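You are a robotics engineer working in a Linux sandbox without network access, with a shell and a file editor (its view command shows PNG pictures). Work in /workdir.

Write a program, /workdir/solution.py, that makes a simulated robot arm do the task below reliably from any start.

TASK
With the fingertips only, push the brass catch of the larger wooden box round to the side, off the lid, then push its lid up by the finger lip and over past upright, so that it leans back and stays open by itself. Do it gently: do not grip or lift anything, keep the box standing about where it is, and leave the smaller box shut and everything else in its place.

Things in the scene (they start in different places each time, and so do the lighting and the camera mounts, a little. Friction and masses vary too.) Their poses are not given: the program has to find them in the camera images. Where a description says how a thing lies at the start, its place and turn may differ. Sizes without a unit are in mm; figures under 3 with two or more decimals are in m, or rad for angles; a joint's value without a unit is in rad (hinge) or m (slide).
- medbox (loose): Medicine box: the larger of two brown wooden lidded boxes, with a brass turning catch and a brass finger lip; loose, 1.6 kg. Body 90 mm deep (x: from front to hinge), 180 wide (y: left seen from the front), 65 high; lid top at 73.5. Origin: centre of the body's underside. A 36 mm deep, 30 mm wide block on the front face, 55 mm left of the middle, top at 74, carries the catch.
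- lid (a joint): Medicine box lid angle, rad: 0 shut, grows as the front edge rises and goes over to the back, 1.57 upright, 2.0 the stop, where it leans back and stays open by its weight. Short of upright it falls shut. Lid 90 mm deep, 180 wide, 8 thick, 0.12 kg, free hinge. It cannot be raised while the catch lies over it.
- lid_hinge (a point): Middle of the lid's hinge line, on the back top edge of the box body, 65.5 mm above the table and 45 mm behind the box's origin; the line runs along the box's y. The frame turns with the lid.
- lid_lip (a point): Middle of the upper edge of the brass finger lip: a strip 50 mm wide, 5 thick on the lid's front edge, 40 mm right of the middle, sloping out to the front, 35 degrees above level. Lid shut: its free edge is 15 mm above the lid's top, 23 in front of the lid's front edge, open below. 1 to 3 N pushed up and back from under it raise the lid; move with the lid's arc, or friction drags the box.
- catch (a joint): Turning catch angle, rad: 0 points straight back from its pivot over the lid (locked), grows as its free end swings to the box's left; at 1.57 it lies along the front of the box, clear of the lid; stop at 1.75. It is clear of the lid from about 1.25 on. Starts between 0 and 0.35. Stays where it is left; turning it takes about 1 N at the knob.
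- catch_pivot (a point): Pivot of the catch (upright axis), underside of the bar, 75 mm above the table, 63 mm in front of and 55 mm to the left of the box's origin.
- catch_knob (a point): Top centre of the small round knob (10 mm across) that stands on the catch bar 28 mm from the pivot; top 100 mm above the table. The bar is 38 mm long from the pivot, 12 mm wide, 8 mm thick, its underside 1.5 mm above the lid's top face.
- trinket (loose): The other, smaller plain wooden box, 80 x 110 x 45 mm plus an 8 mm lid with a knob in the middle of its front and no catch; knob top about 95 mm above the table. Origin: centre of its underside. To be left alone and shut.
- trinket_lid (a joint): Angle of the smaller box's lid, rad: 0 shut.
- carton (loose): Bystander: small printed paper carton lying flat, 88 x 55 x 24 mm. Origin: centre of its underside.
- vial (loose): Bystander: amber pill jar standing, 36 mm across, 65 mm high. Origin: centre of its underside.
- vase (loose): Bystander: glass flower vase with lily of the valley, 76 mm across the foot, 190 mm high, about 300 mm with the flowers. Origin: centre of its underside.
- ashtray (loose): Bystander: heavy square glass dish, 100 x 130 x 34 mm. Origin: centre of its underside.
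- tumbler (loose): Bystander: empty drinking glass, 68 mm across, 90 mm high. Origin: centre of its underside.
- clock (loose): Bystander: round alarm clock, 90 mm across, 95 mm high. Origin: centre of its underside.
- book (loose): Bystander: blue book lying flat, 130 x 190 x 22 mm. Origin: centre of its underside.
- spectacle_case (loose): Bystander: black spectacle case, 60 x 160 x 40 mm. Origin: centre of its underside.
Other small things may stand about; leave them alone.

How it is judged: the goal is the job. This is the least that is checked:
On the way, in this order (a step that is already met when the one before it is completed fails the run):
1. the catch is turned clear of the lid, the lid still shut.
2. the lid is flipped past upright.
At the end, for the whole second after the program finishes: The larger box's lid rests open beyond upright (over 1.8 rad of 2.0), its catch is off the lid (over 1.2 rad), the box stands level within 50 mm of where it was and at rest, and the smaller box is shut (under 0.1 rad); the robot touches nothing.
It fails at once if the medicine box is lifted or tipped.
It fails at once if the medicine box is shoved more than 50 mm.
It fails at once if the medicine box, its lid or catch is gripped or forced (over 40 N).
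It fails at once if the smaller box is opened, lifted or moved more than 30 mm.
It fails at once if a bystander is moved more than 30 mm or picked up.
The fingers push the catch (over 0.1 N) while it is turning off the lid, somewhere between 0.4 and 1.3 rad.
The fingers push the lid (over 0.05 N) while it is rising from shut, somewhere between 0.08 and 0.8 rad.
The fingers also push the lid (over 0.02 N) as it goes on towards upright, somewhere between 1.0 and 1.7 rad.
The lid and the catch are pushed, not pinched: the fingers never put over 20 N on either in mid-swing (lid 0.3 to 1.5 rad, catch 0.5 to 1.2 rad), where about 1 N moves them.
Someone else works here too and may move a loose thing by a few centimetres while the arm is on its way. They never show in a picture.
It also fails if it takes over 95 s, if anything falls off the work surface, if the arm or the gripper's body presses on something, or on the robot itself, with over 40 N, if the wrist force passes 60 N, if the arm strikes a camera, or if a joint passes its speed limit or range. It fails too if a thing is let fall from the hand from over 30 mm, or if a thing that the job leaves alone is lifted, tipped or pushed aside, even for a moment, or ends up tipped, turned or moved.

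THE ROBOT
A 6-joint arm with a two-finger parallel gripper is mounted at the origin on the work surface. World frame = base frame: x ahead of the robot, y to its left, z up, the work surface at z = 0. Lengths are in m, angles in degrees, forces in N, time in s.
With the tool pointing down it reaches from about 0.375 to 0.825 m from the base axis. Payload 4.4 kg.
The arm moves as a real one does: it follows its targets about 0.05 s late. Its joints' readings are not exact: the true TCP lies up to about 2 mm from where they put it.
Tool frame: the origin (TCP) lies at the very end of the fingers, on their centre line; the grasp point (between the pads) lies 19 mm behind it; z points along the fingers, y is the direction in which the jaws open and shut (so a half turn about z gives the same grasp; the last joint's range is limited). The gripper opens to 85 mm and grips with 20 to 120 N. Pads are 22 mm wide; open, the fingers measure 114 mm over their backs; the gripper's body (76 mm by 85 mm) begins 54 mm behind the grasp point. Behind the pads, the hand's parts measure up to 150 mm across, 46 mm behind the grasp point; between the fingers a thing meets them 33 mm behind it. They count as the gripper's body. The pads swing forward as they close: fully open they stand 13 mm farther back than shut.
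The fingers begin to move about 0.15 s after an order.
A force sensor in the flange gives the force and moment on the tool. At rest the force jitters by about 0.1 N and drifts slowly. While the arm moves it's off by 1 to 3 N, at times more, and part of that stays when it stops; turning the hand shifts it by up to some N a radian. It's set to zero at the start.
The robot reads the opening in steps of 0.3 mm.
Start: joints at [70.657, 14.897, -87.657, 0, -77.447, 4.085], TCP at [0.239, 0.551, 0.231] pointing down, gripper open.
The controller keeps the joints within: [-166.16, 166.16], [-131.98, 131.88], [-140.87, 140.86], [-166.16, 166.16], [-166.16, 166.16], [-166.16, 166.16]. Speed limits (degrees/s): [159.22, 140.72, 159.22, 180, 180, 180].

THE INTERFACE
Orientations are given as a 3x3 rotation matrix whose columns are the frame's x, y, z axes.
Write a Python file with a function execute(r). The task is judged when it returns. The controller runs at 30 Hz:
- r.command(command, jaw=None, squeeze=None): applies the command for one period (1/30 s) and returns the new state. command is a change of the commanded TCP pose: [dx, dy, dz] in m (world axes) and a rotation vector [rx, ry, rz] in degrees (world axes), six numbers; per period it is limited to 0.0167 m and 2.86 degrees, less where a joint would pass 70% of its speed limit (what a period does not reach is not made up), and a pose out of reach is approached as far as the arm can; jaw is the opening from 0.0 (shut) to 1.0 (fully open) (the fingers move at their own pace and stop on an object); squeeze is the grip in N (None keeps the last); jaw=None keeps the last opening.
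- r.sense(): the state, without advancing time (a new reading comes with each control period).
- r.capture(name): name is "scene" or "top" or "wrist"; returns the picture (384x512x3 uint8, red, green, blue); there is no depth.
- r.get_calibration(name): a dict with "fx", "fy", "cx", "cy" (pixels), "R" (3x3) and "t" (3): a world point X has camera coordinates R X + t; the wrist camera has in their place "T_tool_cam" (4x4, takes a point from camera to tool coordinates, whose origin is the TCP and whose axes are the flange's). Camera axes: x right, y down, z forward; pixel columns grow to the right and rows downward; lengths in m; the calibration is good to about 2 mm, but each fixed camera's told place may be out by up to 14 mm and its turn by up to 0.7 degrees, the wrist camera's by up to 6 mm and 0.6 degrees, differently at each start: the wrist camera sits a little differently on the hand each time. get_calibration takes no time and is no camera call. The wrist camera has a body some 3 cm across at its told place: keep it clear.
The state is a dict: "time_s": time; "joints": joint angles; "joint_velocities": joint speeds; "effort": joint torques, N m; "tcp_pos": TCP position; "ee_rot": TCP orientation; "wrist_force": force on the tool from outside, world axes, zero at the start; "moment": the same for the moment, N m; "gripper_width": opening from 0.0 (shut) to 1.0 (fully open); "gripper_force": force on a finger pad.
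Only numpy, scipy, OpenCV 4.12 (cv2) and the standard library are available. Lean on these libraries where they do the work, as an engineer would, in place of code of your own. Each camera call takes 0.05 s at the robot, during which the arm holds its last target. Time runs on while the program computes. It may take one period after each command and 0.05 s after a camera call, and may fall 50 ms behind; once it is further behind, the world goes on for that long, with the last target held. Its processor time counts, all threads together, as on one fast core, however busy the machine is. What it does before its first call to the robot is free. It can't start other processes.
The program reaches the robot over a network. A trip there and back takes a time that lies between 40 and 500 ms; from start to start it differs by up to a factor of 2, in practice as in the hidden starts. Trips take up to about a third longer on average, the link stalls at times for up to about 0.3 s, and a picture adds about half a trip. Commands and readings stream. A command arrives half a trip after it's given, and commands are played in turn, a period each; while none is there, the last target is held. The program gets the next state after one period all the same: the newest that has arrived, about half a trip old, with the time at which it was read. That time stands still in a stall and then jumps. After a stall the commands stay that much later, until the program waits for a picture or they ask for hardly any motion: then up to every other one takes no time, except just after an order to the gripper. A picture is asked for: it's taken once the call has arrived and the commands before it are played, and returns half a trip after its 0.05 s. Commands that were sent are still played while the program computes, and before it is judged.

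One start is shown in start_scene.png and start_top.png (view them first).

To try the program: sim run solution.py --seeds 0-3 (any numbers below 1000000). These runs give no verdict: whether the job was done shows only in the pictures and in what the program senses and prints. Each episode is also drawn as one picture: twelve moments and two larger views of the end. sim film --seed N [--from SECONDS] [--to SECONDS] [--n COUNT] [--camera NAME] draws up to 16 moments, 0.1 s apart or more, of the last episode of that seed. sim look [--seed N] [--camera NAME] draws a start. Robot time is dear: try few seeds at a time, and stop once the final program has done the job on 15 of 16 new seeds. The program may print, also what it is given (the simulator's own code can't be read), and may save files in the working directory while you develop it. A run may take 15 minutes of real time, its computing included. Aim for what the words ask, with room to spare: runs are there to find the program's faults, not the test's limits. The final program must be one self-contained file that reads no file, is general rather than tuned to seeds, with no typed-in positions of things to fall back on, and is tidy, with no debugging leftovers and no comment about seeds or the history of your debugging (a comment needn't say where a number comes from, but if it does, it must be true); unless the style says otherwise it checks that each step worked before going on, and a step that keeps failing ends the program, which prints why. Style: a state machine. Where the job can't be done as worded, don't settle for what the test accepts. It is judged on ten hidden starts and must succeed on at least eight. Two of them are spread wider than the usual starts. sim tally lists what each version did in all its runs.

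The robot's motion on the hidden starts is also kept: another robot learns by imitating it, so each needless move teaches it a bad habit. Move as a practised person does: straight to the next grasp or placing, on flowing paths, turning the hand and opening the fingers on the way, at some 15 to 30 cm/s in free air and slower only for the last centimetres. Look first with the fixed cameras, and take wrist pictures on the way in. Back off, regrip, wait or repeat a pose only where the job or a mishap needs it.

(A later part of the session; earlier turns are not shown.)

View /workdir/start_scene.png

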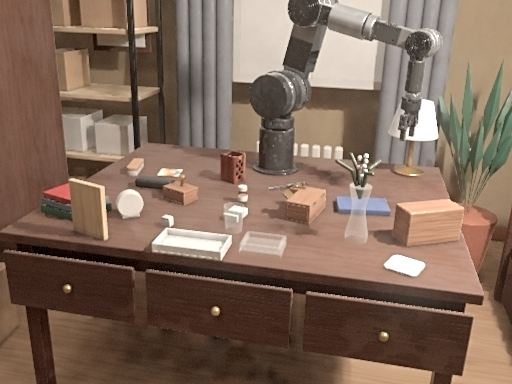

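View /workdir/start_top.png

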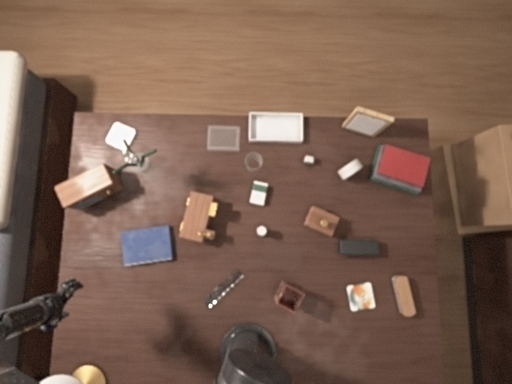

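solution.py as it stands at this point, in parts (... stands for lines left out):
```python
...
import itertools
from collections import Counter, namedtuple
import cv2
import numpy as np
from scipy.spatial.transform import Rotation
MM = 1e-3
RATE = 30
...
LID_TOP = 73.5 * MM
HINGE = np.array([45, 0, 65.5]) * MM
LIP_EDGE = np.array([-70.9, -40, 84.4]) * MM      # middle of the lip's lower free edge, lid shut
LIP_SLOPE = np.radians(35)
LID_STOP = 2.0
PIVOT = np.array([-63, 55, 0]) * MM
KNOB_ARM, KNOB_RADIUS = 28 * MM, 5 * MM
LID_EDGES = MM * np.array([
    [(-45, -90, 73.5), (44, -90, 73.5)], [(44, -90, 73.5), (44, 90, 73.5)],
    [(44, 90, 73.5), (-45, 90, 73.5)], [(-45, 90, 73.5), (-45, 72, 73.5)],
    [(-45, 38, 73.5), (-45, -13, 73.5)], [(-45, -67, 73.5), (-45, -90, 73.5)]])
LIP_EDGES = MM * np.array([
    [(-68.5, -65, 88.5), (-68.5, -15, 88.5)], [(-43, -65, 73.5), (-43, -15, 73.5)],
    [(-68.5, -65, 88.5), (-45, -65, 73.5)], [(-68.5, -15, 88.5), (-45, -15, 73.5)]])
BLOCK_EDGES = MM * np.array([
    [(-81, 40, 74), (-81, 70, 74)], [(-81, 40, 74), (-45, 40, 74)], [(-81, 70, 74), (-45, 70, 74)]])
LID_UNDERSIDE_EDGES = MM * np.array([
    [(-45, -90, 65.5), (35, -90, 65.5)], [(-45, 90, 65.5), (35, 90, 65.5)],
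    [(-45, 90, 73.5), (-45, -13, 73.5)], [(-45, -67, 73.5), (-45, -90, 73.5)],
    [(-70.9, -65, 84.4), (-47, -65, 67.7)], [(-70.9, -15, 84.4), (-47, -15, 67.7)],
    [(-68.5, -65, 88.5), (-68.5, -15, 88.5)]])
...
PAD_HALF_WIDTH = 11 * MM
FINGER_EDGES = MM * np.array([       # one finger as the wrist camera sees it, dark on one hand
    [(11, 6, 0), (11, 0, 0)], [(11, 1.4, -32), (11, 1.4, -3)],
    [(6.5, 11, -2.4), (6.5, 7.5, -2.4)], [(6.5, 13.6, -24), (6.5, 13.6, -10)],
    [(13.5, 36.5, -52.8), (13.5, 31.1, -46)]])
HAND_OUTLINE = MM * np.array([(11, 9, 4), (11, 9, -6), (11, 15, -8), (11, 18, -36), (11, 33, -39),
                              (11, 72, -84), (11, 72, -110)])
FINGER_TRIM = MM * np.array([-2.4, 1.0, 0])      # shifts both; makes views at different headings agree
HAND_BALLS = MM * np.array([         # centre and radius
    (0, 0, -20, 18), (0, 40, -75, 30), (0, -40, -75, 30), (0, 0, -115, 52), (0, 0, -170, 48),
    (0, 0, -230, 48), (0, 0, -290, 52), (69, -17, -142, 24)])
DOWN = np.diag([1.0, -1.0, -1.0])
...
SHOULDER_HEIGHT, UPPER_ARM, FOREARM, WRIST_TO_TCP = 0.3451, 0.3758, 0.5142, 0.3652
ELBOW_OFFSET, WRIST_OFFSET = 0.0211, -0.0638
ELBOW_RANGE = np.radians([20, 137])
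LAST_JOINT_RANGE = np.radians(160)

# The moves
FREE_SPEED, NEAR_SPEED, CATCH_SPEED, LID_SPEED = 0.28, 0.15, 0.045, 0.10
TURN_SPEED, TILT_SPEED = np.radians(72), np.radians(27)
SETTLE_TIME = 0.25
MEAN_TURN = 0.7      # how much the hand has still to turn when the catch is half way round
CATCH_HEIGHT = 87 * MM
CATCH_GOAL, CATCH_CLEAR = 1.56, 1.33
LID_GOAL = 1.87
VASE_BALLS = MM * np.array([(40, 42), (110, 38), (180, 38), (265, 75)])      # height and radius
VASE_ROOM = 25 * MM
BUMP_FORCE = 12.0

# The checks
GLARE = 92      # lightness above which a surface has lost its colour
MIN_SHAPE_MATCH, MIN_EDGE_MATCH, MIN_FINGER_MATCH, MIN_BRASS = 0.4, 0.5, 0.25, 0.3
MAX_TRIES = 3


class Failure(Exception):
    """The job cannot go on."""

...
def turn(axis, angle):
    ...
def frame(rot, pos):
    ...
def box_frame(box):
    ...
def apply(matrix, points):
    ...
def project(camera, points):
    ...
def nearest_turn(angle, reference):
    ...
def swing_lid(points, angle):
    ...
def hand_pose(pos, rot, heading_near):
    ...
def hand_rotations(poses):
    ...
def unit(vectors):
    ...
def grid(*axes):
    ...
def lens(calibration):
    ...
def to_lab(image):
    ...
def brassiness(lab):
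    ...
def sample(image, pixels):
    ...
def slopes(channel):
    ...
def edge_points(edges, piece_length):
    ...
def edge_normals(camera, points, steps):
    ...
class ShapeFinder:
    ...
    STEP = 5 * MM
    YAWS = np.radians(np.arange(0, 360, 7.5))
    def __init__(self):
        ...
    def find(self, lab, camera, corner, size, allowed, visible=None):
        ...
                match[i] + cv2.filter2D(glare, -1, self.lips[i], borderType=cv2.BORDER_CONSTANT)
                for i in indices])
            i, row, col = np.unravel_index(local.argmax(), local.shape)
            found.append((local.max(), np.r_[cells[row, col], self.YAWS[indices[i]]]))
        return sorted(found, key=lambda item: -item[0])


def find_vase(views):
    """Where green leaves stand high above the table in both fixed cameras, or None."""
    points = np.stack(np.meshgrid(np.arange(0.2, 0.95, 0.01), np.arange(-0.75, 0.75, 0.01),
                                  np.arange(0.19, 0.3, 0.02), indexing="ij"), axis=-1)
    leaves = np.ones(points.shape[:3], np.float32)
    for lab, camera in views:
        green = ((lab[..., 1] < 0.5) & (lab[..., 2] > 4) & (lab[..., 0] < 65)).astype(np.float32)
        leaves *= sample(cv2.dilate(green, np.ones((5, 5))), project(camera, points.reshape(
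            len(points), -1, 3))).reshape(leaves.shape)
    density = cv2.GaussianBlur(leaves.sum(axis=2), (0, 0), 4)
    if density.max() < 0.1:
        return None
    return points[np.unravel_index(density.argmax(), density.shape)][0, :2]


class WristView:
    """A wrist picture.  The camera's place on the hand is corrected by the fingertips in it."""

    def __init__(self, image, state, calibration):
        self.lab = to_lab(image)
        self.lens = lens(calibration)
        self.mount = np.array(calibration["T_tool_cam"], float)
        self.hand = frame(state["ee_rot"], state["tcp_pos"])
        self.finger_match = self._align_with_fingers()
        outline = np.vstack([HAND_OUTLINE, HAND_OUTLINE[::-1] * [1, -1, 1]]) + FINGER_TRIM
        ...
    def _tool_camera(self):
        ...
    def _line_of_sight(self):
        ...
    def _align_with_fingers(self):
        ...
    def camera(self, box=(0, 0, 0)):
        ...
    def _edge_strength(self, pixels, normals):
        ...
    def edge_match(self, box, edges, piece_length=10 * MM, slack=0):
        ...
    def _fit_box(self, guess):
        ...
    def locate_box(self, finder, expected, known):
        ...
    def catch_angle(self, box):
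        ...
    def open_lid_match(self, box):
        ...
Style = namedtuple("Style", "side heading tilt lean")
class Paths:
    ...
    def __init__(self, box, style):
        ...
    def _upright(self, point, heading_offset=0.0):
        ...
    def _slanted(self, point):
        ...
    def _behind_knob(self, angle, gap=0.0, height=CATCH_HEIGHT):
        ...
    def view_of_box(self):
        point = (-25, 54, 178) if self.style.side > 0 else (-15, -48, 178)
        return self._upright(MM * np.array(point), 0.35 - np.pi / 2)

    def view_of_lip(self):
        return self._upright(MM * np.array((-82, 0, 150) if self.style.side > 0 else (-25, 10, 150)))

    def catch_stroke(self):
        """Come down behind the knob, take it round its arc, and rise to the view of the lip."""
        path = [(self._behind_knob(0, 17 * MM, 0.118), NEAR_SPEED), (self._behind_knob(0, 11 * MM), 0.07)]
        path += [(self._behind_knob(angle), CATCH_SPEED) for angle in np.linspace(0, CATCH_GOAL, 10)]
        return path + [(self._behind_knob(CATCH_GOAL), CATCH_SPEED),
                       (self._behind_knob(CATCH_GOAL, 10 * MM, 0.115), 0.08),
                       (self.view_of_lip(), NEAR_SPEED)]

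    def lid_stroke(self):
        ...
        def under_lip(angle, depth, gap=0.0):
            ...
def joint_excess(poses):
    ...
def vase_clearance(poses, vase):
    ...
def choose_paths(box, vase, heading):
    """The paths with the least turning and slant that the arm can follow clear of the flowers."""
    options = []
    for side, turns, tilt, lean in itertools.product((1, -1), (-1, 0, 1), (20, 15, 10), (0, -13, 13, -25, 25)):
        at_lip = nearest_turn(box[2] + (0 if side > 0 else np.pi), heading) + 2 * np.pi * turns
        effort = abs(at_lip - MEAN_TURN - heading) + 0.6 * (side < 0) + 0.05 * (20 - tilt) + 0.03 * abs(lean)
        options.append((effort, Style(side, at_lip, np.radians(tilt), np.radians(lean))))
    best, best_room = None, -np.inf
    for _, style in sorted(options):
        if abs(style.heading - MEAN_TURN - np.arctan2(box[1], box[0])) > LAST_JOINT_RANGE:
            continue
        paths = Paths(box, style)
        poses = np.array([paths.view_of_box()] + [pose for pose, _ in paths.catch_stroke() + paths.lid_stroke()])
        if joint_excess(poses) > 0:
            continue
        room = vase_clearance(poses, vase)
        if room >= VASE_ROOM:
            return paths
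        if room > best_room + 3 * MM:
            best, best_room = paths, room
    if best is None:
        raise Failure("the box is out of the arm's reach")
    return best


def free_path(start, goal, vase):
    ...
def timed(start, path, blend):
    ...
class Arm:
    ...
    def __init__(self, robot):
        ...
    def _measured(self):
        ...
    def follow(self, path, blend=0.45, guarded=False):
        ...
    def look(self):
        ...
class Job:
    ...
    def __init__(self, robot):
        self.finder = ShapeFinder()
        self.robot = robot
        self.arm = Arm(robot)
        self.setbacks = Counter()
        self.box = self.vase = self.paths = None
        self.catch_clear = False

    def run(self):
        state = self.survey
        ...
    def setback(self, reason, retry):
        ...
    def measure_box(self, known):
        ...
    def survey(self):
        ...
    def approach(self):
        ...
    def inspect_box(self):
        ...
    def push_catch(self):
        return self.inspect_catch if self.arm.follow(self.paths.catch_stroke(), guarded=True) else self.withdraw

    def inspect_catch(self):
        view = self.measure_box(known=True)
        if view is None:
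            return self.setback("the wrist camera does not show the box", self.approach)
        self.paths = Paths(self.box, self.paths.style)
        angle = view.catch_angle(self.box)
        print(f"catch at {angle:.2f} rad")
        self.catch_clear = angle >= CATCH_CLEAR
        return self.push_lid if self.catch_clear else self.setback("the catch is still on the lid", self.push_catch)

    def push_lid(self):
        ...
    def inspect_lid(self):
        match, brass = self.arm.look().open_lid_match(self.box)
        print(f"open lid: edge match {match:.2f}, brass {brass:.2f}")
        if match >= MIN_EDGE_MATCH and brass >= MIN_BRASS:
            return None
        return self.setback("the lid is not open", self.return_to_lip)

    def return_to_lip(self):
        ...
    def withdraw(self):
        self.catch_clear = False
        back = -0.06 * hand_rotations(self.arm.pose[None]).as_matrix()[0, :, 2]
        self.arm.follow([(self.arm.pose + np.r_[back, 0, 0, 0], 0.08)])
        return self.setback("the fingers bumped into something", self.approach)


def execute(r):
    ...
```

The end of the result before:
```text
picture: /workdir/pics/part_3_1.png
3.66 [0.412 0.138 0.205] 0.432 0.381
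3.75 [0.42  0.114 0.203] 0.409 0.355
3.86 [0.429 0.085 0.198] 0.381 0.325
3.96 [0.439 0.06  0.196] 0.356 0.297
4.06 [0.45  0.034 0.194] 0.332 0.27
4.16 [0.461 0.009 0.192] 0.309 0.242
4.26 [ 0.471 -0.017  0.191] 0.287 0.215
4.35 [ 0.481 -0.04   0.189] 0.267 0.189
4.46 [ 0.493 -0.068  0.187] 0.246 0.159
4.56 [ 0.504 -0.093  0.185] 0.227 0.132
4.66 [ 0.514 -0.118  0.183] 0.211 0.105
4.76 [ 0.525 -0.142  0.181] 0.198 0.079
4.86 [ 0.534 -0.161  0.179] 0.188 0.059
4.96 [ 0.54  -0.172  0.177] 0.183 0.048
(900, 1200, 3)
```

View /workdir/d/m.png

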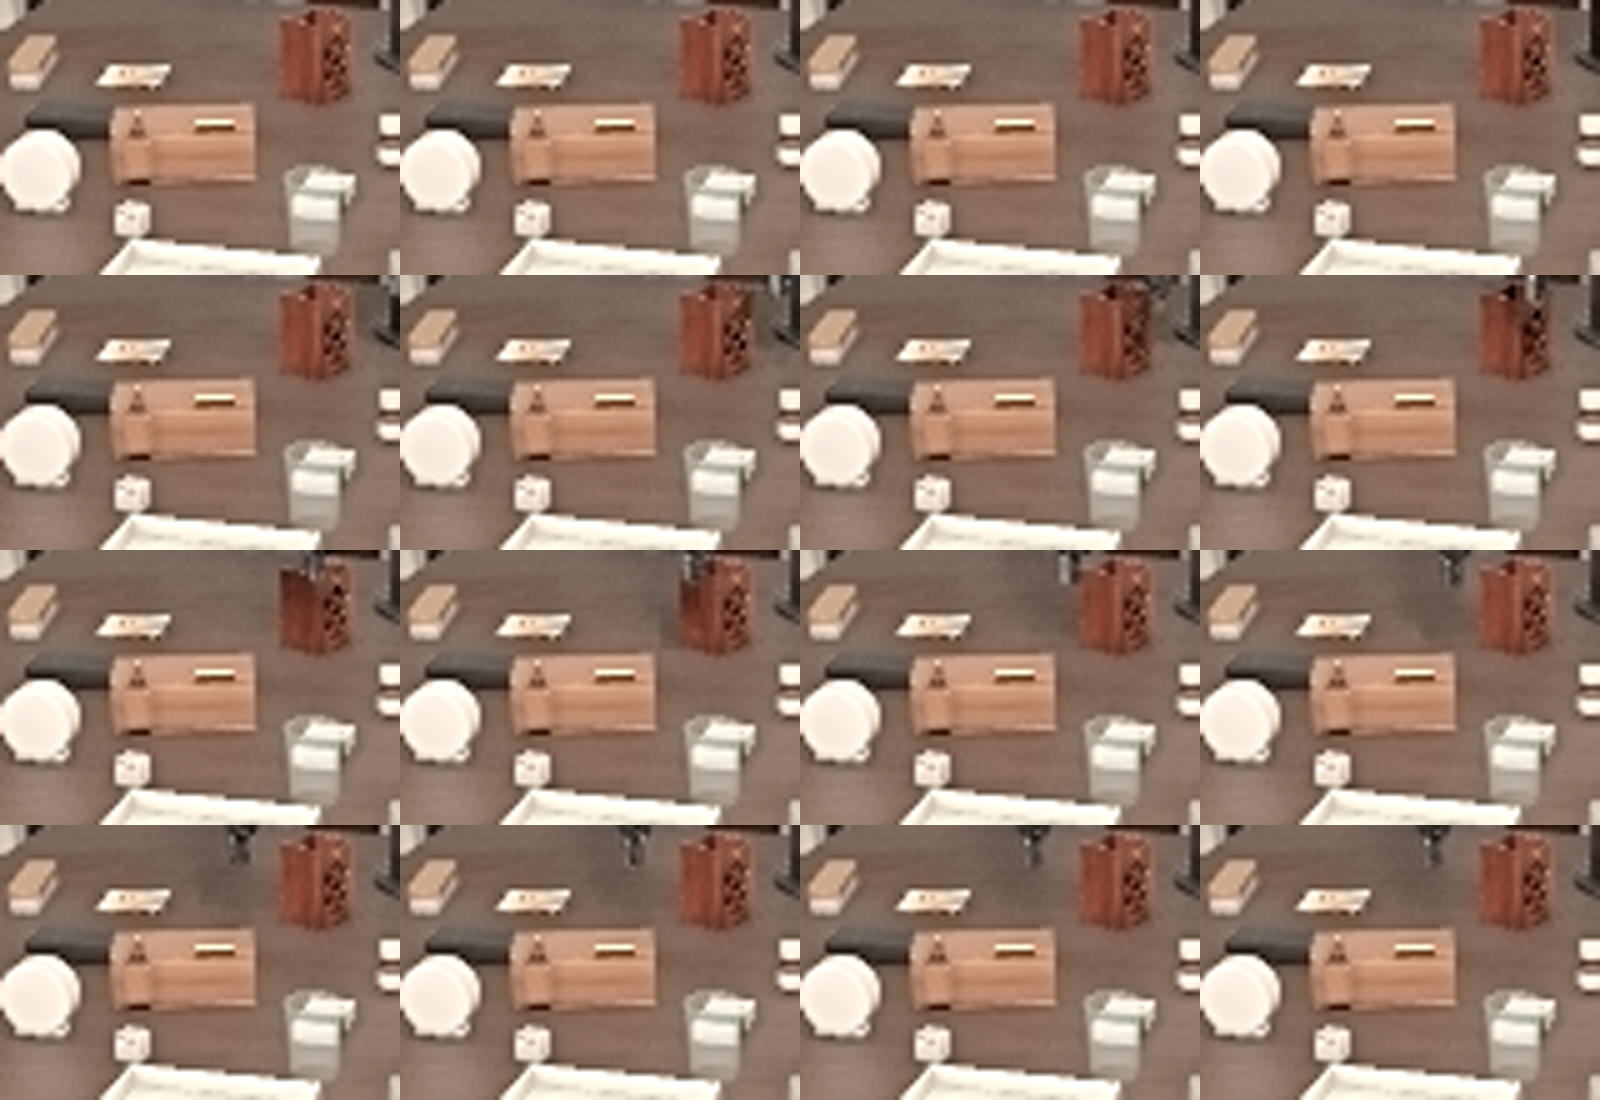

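```bash
cd /workdir; python3 - <<'E'
s=open('solution.py').read()
def rep(a,b):
    global s
    assert s.count(a)==1,a
    s=s.replace(a,b)
rep("1.56, 1.33","1.61, 1.33")
rep("def catch_stroke(self):","def catch_stroke(self, goal=CATCH_GOAL):")
rep("np.linspace(0, CATCH_GOAL, 10)","np.linspace(0, goal, 10)")
rep("(self._behind_knob(CATCH_GOAL), CATCH_SPEED)","(self._behind_knob(goal), CATCH_SPEED)")
rep("self._behind_knob(CATCH_GOAL, 10","self._behind_knob(goal, 10")
rep("""        return self.inspect_catch if self.arm.follow(self.paths.catch_stroke(), guarded=True) else self.withdraw
""","""        stroke = self.paths.catch_stroke(self.catch_goal)
        return self.inspect_catch if self.arm.follow(stroke, guarded=True) else self.withdraw
""")
rep("""        return self.push_lid if self.catch_clear else self.setback("the catch is still on the lid", self.push_catch)
""","""        if self.catch_clear:
            return self.push_lid
        self.catch_goal += 0.06
        return self.setback("the catch is still on the lid", self.push_catch)
""")
rep("""None
        self.catch_clear = False

    def run""","""None
        self.catch_goal, self.catch_clear = CATCH_GOAL, False

    def run""")
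open('solution.py','w').write(s)
E
cat > fault.txt <<'E'

_sv = Job.survey
def survey(self):
    n = _sv(self); k = 1 if self.box[1] > 0 else -1
    self.box = self.box + np.r_[turn('z', self.box[2])[:2, :2] @ [0.02*k, 0.04*k], 0.3*k]
    return n
Job.survey = survey
E
cat solution.py fault.txt rec.txt > dev.py; sim run dev.py --seeds 10,13,22;  python3 ov.py $(ls d/r_*.pkl | tail -3)
```

View /workdir/d/m.png

```text
seed 10: ran (15.92 s, 0.64 s of it while the program computed)
  peaks (forces smoothed over 0.04 s; joint_speed as a share of its limit): {'wrist_N': 2.5, 'joint_speed': 0.35}
  printed:
    box near [0.615 0.235 0.262], flowers near [0.63 0.41]
    box at [0.618  0.2372 0.3118], edge match 0.67, finger match 0.58
    box at [0.6164 0.2375 0.3118], edge match 0.68, finger match 0.50
    catch at 1.62 rad
    open lid: edge match 0.63, brass 1.00
    done: the catch is aside and the lid stands open
    d/r_1799220914752.pkl
seed 13: ran (17.72 s, 0.5 s of it while the program computed)
  peaks (forces smoothed over 0.04 s; joint_speed as a share of its limit): {'wrist_N': 2.72, 'joint_speed': 0.36}
  printed:
    box near [ 0.62  -0.235  0.131], flowers near [0.71 0.43]
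    box at [ 0.6091 -0.247   0.0849], edge match 0.66, finger match 0.55
    box at [ 0.6091 -0.2465  0.0909], edge match 0.65, finger match 0.52
    catch at 1.62 rad
    open lid: edge match 0.59, brass 1.00
    done: the catch is aside and the lid stands open
    d/r_1799220918337.pkl
seed 22: ran (18.27 s, 0.53 s of it while the program computed)
  peaks (forces smoothed over 0.04 s; joint_speed as a share of its limit): {'wrist_N': 4.26, 'joint_speed': 0.38}
  printed:
    box near [ 0.55  -0.08   3.011], flowers near [ 0.62 -0.42]
    box at [ 0.5613 -0.0788  3.1516], edge match 0.71, finger match 0.54
    box at [ 0.5621 -0.0788  3.1826], edge match 0.70, finger match 0.66
    catch at 1.45 rad
    open lid: edge match 0.68, brass 1.00
    done: the catch is aside and the lid stands open
    d/r_1799220917189.pkl
seed 10 drawn, picture: /workdir/pics/film_16_10.png
seed 13 drawn, picture: /workdir/pics/film_16_13.png
seed 22 drawn, picture: /workdir/pics/film_16_22.png
3 run
d/r_1799220914752.pkl [0.615  0.235  0.2618]
   [0.6179 0.2374 0.3118] 0.67 0.58 0.35 [ 2.8332  4.1531 -3.6794] [0.15 0.  ]
   [0.6163 0.2374 0.3118] 0.68 0.5 1.62 [ 2.9307  4.0731 -4.7164] [0.06 0.  ]
   lid [0.64 1.  ] 0.48
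d/r_1799220917189.pkl [ 0.55   -0.08    3.0107]
   [ 0.5613 -0.0788  3.1516] 0.71 0.54 0.2 [ 0.5219  0.041  -0.8783] [0.17 0.  ]
   [ 0.5621 -0.0788  3.1826] 0.7 0.66 1.45 [ 2.4065 -0.4993 -5.478 ] [0.01 0.  ]
   lid [0.68 1.  ] 0.61
d/r_1799220918337.pkl [ 0.62   -0.235   0.1309]
   [ 0.6089 -0.2465  0.0849] 0.67 0.55 0.2 [-1.1068 -2.4508  3.098 ] [0.17 0.05]
   [ 0.6092 -0.2465  0.0909] 0.65 0.52 1.62 [-0.7308 -2.5782  2.1801] [0.02 0.  ]
   lid [0.59 1.  ] 0.44
```

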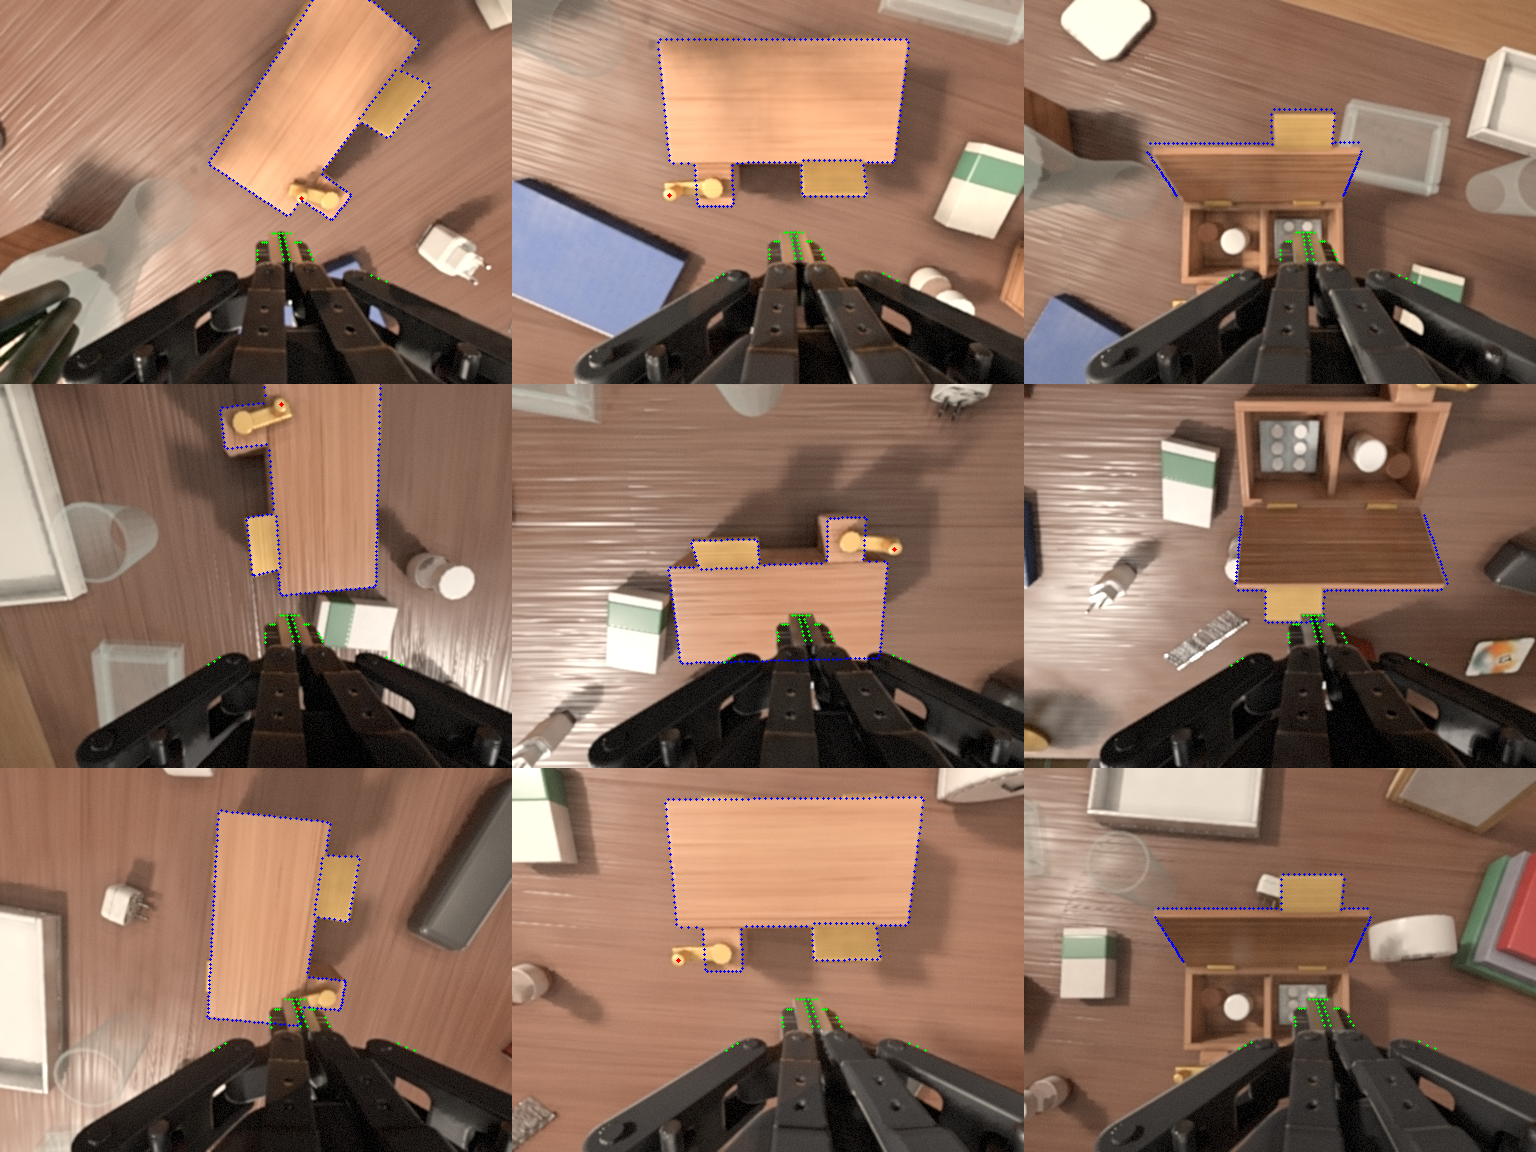

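```bash
cd /workdir; cat > va.py <<'E'
import pickle,glob
from solution import *
seen=set();T=[]
for f in sorted(glob.glob('d/r_*')):
    cal,log,pics=pickle.load(open(f,'rb'));key=round(cal['top']['t'][0],6)
    if key in seen: continue
    seen.add(key);views=[(to_lab(p[1]),lens(cal[p[0]])@np.c_[cal[p[0]]['R'],cal[p[0]]['t']]) for p in pics[:2]]
    v=find_vase(views);print(f,v);col=[]
    for (lab,cam),p,sl in zip(views,pics,(np.s_[110:260,70:450],np.s_[110:260,30:410])):
        g=(lab[...,1]<.5)&(lab[...,2]>4)&(lab[...,0]<65);im=p[1][...,::-1].copy();im[g]=(0,255,0)
        cv2.circle(im,tuple(project(cam,np.r_[v,.25]).astype(int)),3,(0,0,255),-1);col.append(im[sl])
    T.append(np.vstack(col))
T+=[T[0]*0]*3;cv2.imwrite('d/m.png',np.vstack([np.hstack(T[i*4:i*4+4]) for i in range(len(T)//4)]))
E
python3 va.py
```

View /workdir/d/m.png

```text
d/r_1799220343817.pkl [0.63 0.41]
d/r_1799220357225.pkl [0.69 0.4 ]
d/r_1799220642570.pkl [0.66 0.35]
d/r_1799220643521.pkl [0.71 0.35]
d/r_1799220645990.pkl [0.68 0.42]
d/r_1799220646884.pkl [0.68 0.37]
d/r_1799220672446.pkl [0.7  0.41]
d/r_1799220675828.pkl [0.65 0.34]
d/r_1799220841220.pkl [0.66 0.33]
d/r_1799220843326.pkl [0.63 0.44]
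d/r_1799220914752.pkl [0.63 0.41]
d/r_1799220917189.pkl [ 0.62 -0.42]
d/r_1799220918337.pkl [0.71 0.43]
```

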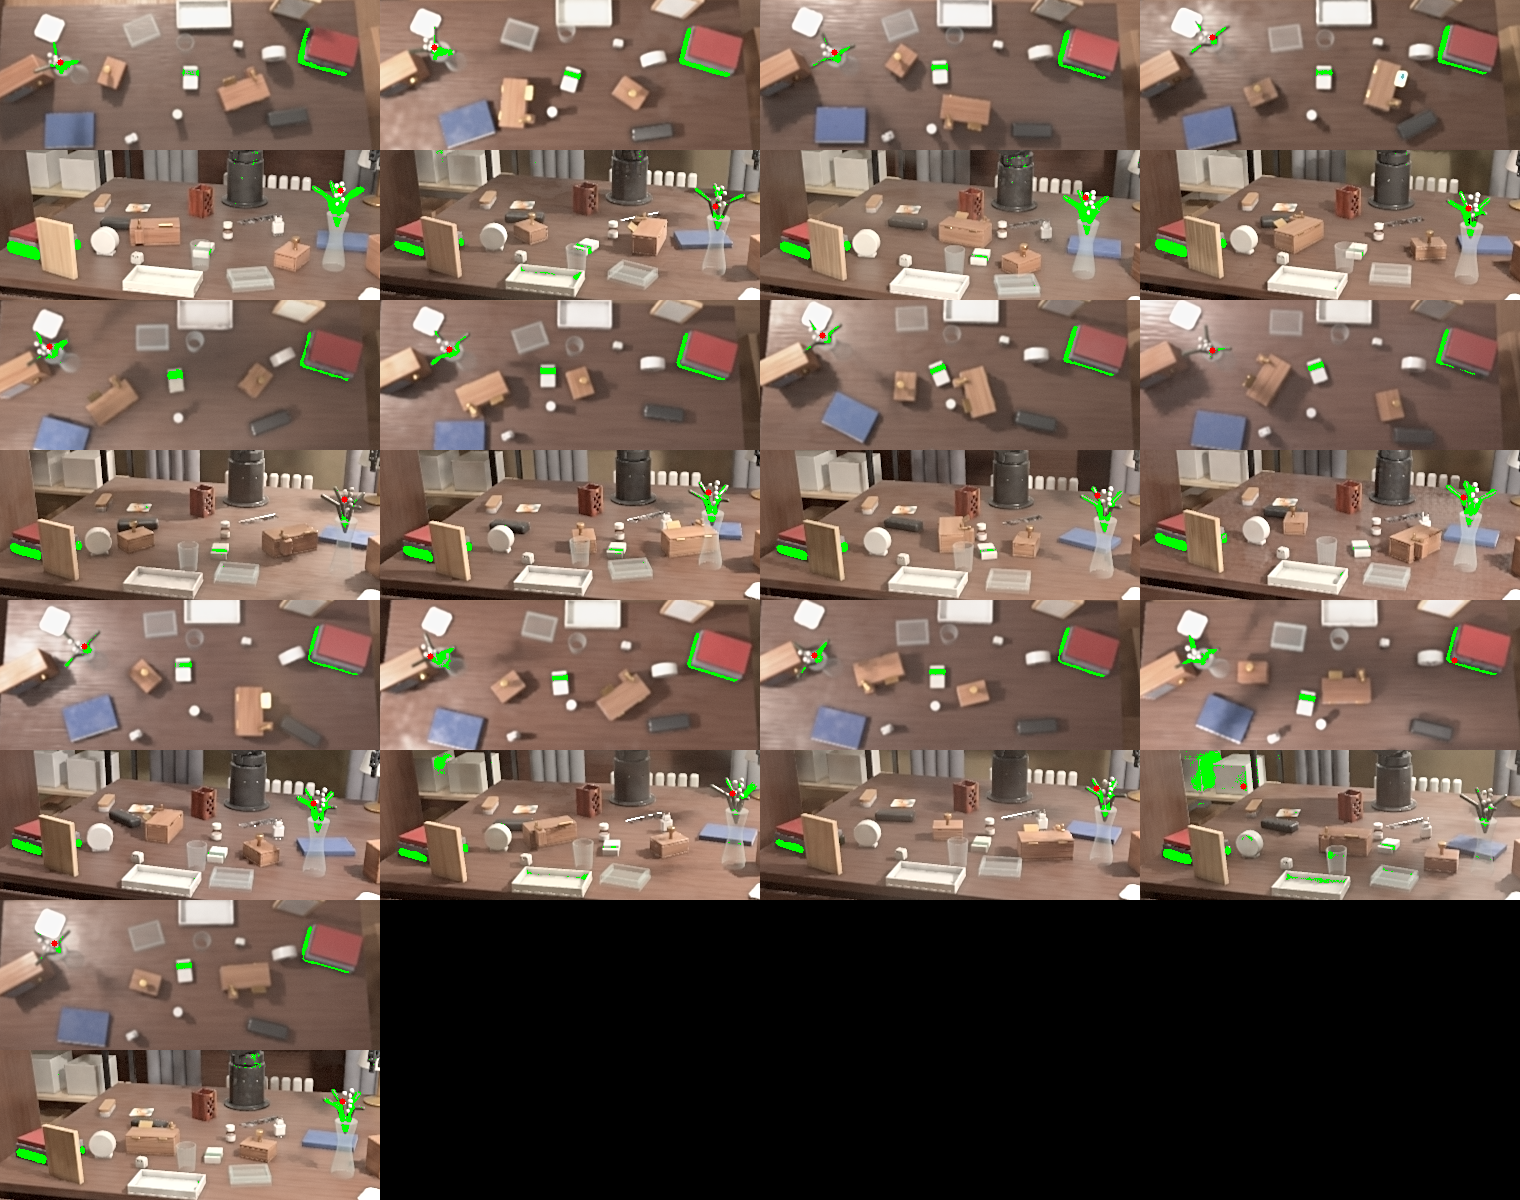

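```bash
cd /workdir; python3 - <<'E'
s=open('solution.py').read()
a=s.index("def find_vase");b=s.index("class WristView")
s=s[:a]+'''def find_vase(views):
    """Where both fixed cameras see thin dark leaves and white blossoms high above the table, or None."""
    points = np.stack(np.meshgrid(np.arange(0.2, 0.95, 0.01), np.arange(-0.75, 0.75, 0.01),
                                  np.arange(0.19, 0.3, 0.02), indexing="ij"), axis=-1)
    agreed = 1
    for lab, camera in views:
        light, red, yellow = cv2.split(lab)
        darker, brighter = (cv2.morphologyEx(light, kind, np.ones((9, 9)))
                            for kind in (cv2.MORPH_BLACKHAT, cv2.MORPH_TOPHAT))
        cues = np.dstack([(darker > 6) & (light < 55) & (red < 3) & (yellow > 3), (brighter > 20) & (light > 70)])
        pixels = project(camera, points.reshape(len(points), -1, 3))
        agreed = agreed * sample(cv2.dilate(cues.astype(np.float32), np.ones((5, 5))), pixels)
    density = cv2.GaussianBlur(agreed.reshape(*points.shape[:3], 2).sum(axis=2), (0, 0), 4)
    score = np.sqrt(density.prod(axis=2))
    if score.max() < 0.1:
        return None
    return points[np.unravel_index(score.argmax(), score.shape)][0, :2]


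'''+s[b:]
s=s.replace("MIN_FINGER_MATCH, MIN_BRASS = 0.4, 0.5, 0.25, 0.3","MIN_FINGER_MATCH = 0.4, 0.5, 0.25\nMIN_LID_MATCH, MIN_BRASS = 0.4, 0.3").replace("match >= MIN_EDGE_MATCH and brass","match >= MIN_LID_MATCH and brass")
open('solution.py','w').write(s)
open('sd.py','w').write(s.replace("    if score.max() < 0.1","    print(score.max().round(2),score[:,:90].max().round(2),end=' ')\n    if score.max() < 0.1"))
E
sed -i 's/from solution/from sd/' va.py; python3 va.py
```

View /workdir/d/m.png

```text
1.16 0.11 d/r_1799220343817.pkl [0.63 0.41]
1.33 0.11 d/r_1799220357225.pkl [0.69 0.41]
1.02 0.09 d/r_1799220642570.pkl [0.66 0.36]
1.13 0.08 d/r_1799220643521.pkl [0.72 0.37]
1.36 0.24 d/r_1799220645990.pkl [0.68 0.43]
1.33 0.2 d/r_1799220646884.pkl [0.69 0.38]
1.22 0.04 d/r_1799220672446.pkl [0.71 0.42]
0.89 0.05 d/r_1799220675828.pkl [0.67 0.36]
1.25 0.5 d/r_1799220841220.pkl [0.65 0.35]
1.3 0.08 d/r_1799220843326.pkl [0.64 0.44]
1.26 0.08 d/r_1799220914752.pkl [0.62 0.43]
1.55 0.07 d/r_1799220917189.pkl [0.66 0.42]
1.07 0.1 d/r_1799220918337.pkl [0.7  0.45]
```

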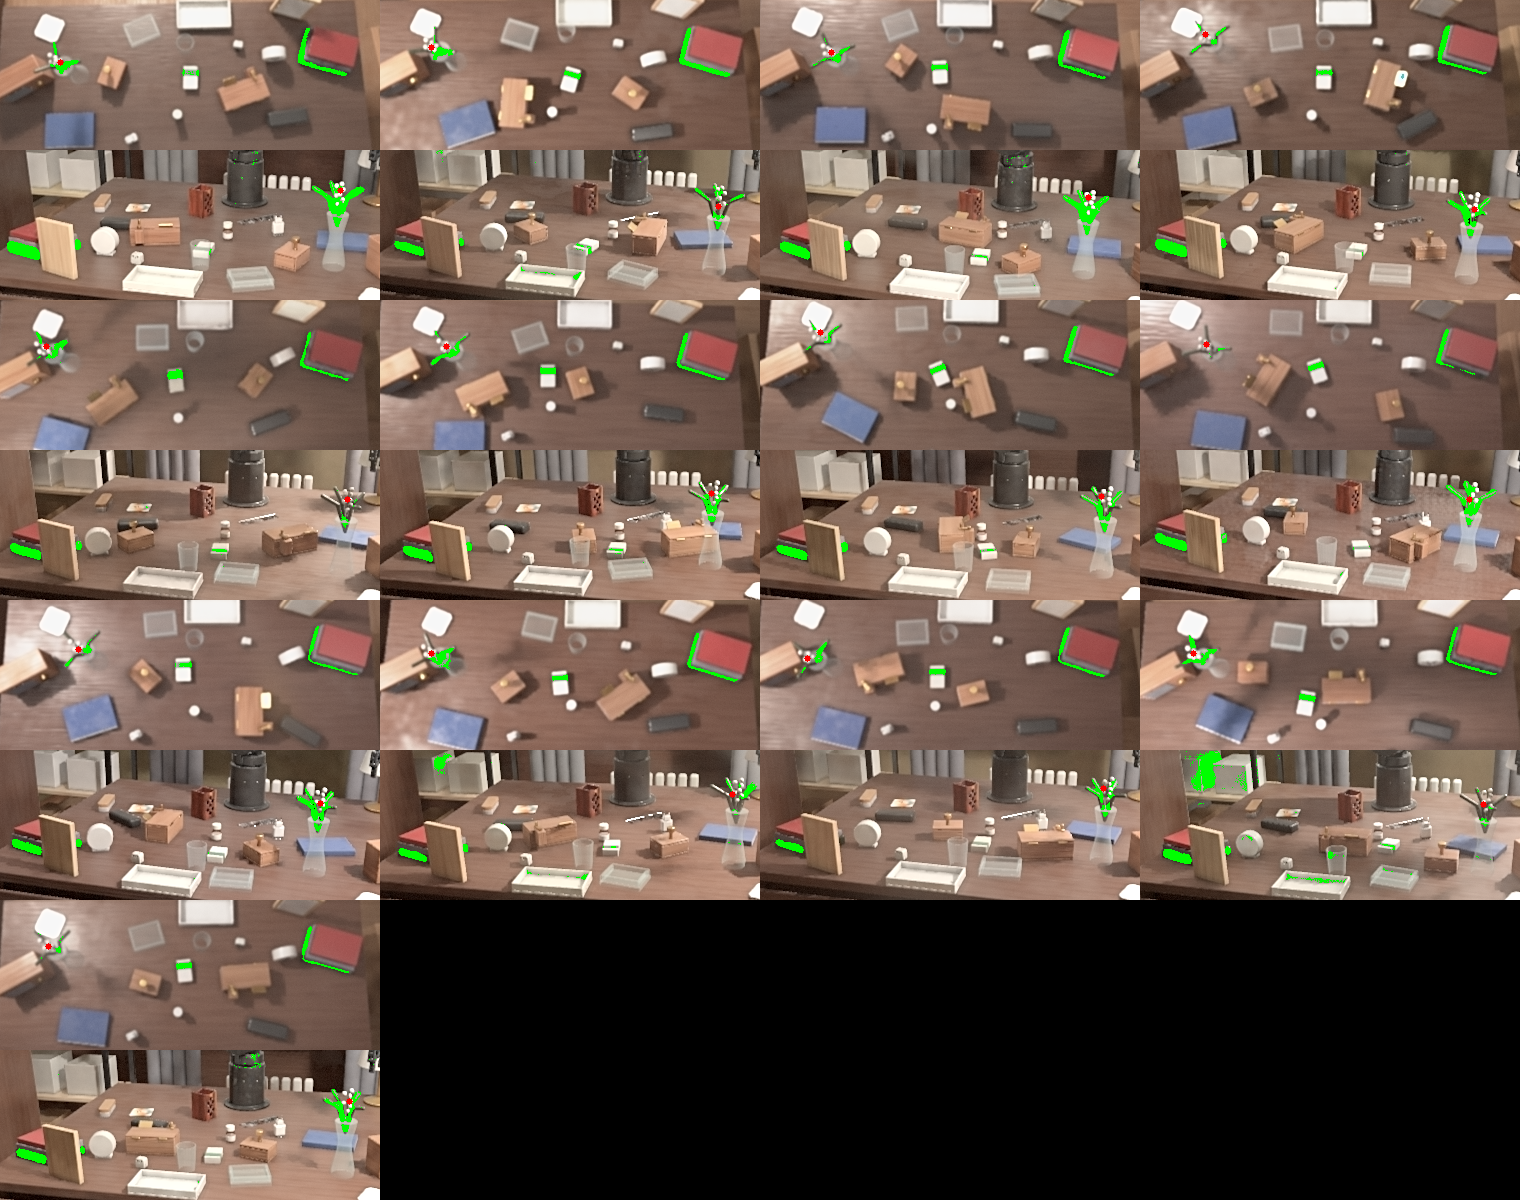

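```bash
cd /workdir; sed -i 's/if score.max() < 0.1:/if score.max() < 0.3:/; s/(20, 15, 10), (0/(20, 15, 10, 5), (0/' solution.py; cat > sw.py <<'E'
from solution import *
import time
st=np.array([.239,.551,.231,1.162,0,0]);v=np.array([.66,.39])
for r in(.42,.46,.5,.6,.7,.74,.78):
  for az in(-.55,0,.3):
    o=[];tm=0
    for yaw in np.arange(0,6.28,.2618):
        b=np.array([r*np.cos(az),r*np.sin(az),yaw])
        try:
            t=time.process_time();p=choose_paths(b,v,1.162);tm=max(tm,time.process_time()-t)
            A=timed(st,free_path(st,p.view_of_box(),v),.6);B=timed(A[-1],p.catch_stroke(),.45);C=timed(B[-1],p.lid_stroke(),.45);P=np.vstack([A,B,C])
            o.append(('%d'%round(np.degrees(p.style.tilt)/5))+('!' if joint_excess(P)>.02 else '')+('v' if vase_clearance(P,v)<0.005 else ''))
        except Failure: o.append('X')
    print(r,az,' '.join(o),round(tm,2))
E
python3 sw.py; awk 'length>120' solution.py; sed -n '/^class Arm/,$p' solution.py
```

```text
0.42 -0.55 4 X X X 4 4 4 4 4 4 4 4 4 4 4 4 4 4 4 4 2 X 2 4 0.3
0.42 0 2 4 4 X X X 4 4 4 4 4 4 4 4 4 4 4 4 4 4 4 4 3 X 0.28
0.42 0.3 1 1 4 4 X X X 4 4 4 4 4 4 4 4 4 4 4 4 4 4 4 3 3 0.32
0.46 -0.55 4 4 4 4 4 4 4 4 4 4 4 4 4 4 4 4 4 4 4 4 4 1 2 4 0.19
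0.46 0 3 4 3 4 4 4 4 4 4 4 4 4 4 4 4 4 4 4 4 4 4 4 4 1 0.17
0.46 0.3 1 3 3 3 4 4 4 4 4 4 4 4 4 4 4 4 4 4 4 4 4 3 4 4 0.13
0.5 -0.55 4 4 4 4 4 4 4 4 4 4 4 4 4 4 4 4 4 4 4 4 3 2 2 3 0.11
0.5 0 2 3 4 4 4 4 4 4 4 4 4 4 4 4 4 4 4 4 4 4 4 4 3 2 0.09
0.5 0.3 1 2 4 4 4 4 4 4 4 4 4 4 4 4 4 1 4 4 4 4 4 4 3 4 0.07
0.6 -0.55 4 4 4 4 4 4 4 4 4 4 4 4 4 4 4 4 4 4 4 4 4 4 4 4 0.11
0.6 0 4 4 4 4 4 4 4 4 4 4 4 4 4 4 4 4 4 4 4 4 4 4 4 4 0.09
0.6 0.3 4 4 4 4 4 4 4 4 4 4 4 4 4 4 4 4v 1v 4 4v 4v 4v 4 4 4 0.21
0.7 -0.55 4 4 4 4 4 4 4 4 2 2 2 2 3 4 4 4 4 4 4 4 4 4 4 4 0.13
0.7 0 4 4 4 4 4 4 4 4 4 4 2 2 2 2 3 4 4 4 4 4 4 4 4 4 0.1
0.7 0.3 4v 4v 4v 4 4 4 4 4 4 4 4 4 2v 2v 2v 2v 2v 1v 2v 4v 4v 4v 4v 4v 0.2
0.74 -0.55 4 4 4 4 4 4 4 3 1 1 X 1 2 3 4 4 4 4 4 4 4 4 4 4 0.16
0.74 0 4 4 4 4 4 4 4 4 4 3 2 1 X 1 2 3 4 4 4 4 4 4 4 4 0.18
0.74 0.3 4v 4v 4v 4v 4v 4 4 4 4 4 4 3 1v X 1v 1v 1v 2v 1v 4v 4v 4v 4v 4v 0.21
0.78 -0.55 4 4 4 4 4 4 3 3 1 X X 1 3 X X X 4 4 4 4 4 4 4 4 0.16
0.78 0 4 4 4 4 4 4 4 4 3 3 1 X X X 1 X X X 4 4 4 4 4 4 0.16
0.78 0.3 4v 4v 4v 4v 4v 4 4 4 4v 4 3 1v X X X 1v X X X 1v 4v 4v 4v 4v 0.22
class Arm:
    """Streams poses to the robot and keeps account of the commanded pose."""

    def __init__(self, robot):
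        self.robot = robot
        self.pose = self._measured()
        self.grip_order = {"jaw": 0.0, "squeeze": 20}      # goes out with the first move

    def _measured(self):
        state = self.robot.sense()
        joints = np.radians(state["joints"])
        return hand_pose(state["tcp_pos"], np.array(state["ee_rot"]), joints[0] - joints[5])

    def follow(self, path, blend=0.45, guarded=False):
        """Returns False if a guarded move was cut short by a bump."""
        poses = timed(self.pose, path, blend)
        rots = hand_rotations(poses)
        commands = np.c_[np.diff(poses[:, :3], axis=0), (rots[1:] * rots[:-1].inv()).as_rotvec(degrees=True)]
        forces = []
        for command, self.pose in zip(commands, poses[1:]):
            forces.append(self.robot.command(command, **self.grip_order)["wrist_force"])
            self.grip_order = {}
            change = np.linalg.norm(np.subtract(forces[-RATE // 2:], forces[-1]), axis=1).max()
            if guarded and change > BUMP_FORCE:
                return False
        return True

    def look(self):
        for _ in range(round(SETTLE_TIME * RATE)):
            self.robot.command(np.zeros(6))
        image = self.robot.capture("wrist")
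        view = WristView(image, self.robot.sense(), self.robot.get_calibration("wrist"))
        measured = self._measured()
        if np.linalg.norm((measured - self.pose) * [1, 1, 1, 0.15, 0.15, 0.15]) > 6 * MM:
            self.pose = measured      # the controller dropped part of a move
        return view


# ---------------------------------------------------------------- the job

class Job:
    """The state machine: each state is a method that returns the next one, or None when done."""

    def __init__(self, robot):
        self.finder = ShapeFinder()
        self.robot = robot
        self.arm = Arm(robot)
        self.setbacks = Counter()
        self.box = self.vase = self.paths = None
        self.catch_goal, self.catch_clear = CATCH_GOAL, False

    def run(self):
        state = self.survey
        while state is not None:
            state = state()

    def setback(self, reason, retry):
        self.setbacks[reason] += 1
        if self.setbacks[reason] >= MAX_TRIES:
            raise Failure(f"{reason} ({MAX_TRIES} tries)")
        print(f"trying again: {reason}")
        return retry

    def measure_box(self, known):
        """Update the box's pose from a wrist picture.  Returns the picture, or None if it is unclear."""
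        view = self.arm.look()
        match, box = view.locate_box(self.finder, self.box, known)
        print(f"box at {box.round(4)}, edge match {match:.2f}, finger match {view.finger_match:.2f}")
        if match < MIN_EDGE_MATCH or view.finger_match < MIN_FINGER_MATCH:
            return None
        self.box = box
        return view

    def survey(self):
        views = []
        for name in ("top", "scene"):
            c = self.robot.get_calibration(name)
            views.append((to_lab(self.robot.capture(name)), lens(c) @ np.c_[c["R"], c["t"]]))
        match, self.box = self.finder.find(
            *views[0], (0.1, -0.75), (0.85, 1.5),
            lambda cells: abs(np.linalg.norm(cells, axis=2) - 0.58) < 0.22)[0]
        if match < MIN_SHAPE_MATCH:
            return self.setback("the top camera does not show the box", self.survey)
        self.vase = find_vase(views)
        print(f"box near {self.box.round(3)}, flowers near {self.vase}")
        return self.approach

    def approach(self):
        self.paths = choose_paths(self.box, self.vase, self.arm.pose[3])
        self.arm.follow(free_path(self.arm.pose, self.paths.view_of_box(), self.vase), blend=0.6)
        return self.inspect_box

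    def inspect_box(self):
        expected = self.box
        if self.measure_box(known=False) is None:
            return self.setback("the wrist camera does not show the box", self.survey)
        if np.cos(self.box[2] - expected[2]) < 0.7:
            return self.setback("the box faces another way than expected", self.approach)
        self.paths = choose_paths(self.box, self.vase, self.paths.style.heading - MEAN_TURN)
        return self.push_lid if self.catch_clear else self.push_catch

    def push_catch(self):
        stroke = self.paths.catch_stroke(self.catch_goal)
        return self.inspect_catch if self.arm.follow(stroke, guarded=True) else self.withdraw

    def inspect_catch(self):
        view = self.measure_box(known=True)
        if view is None:
            return self.setback("the wrist camera does not show the box", self.approach)
        self.paths = Paths(self.box, self.paths.style)
        angle = view.catch_angle(self.box)
        print(f"catch at {angle:.2f} rad")
        self.catch_clear = angle >= CATCH_CLEAR
        if self.catch_clear:
            return self.push_lid
        self.catch_goal += 0.06
        return self.setback("the catch is still on the lid", self.push_catch)

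    def push_lid(self):
        return self.inspect_lid if self.arm.follow(self.paths.lid_stroke(), guarded=True) else self.withdraw

    def inspect_lid(self):
        match, brass = self.arm.look().open_lid_match(self.box)
        print(f"open lid: edge match {match:.2f}, brass {brass:.2f}")
        if match >= MIN_LID_MATCH and brass >= MIN_BRASS:
            return None
        return self.setback("the lid is not open", self.return_to_lip)

    def return_to_lip(self):
        self.arm.follow([(self.paths.view_of_lip(), NEAR_SPEED)])
        return self.inspect_catch

    def withdraw(self):
        self.catch_clear = False
        back = -0.06 * hand_rotations(self.arm.pose[None]).as_matrix()[0, :, 2]
        self.arm.follow([(self.arm.pose + np.r_[back, 0, 0, 0], 0.08)])
        return self.setback("the fingers bumped into something", self.approach)


def execute(r):
    try:
        Job(r).run()
        print("done: the catch is aside and the lid stands open")
    except Failure as failure:
        print(f"stopped: {failure}")
```

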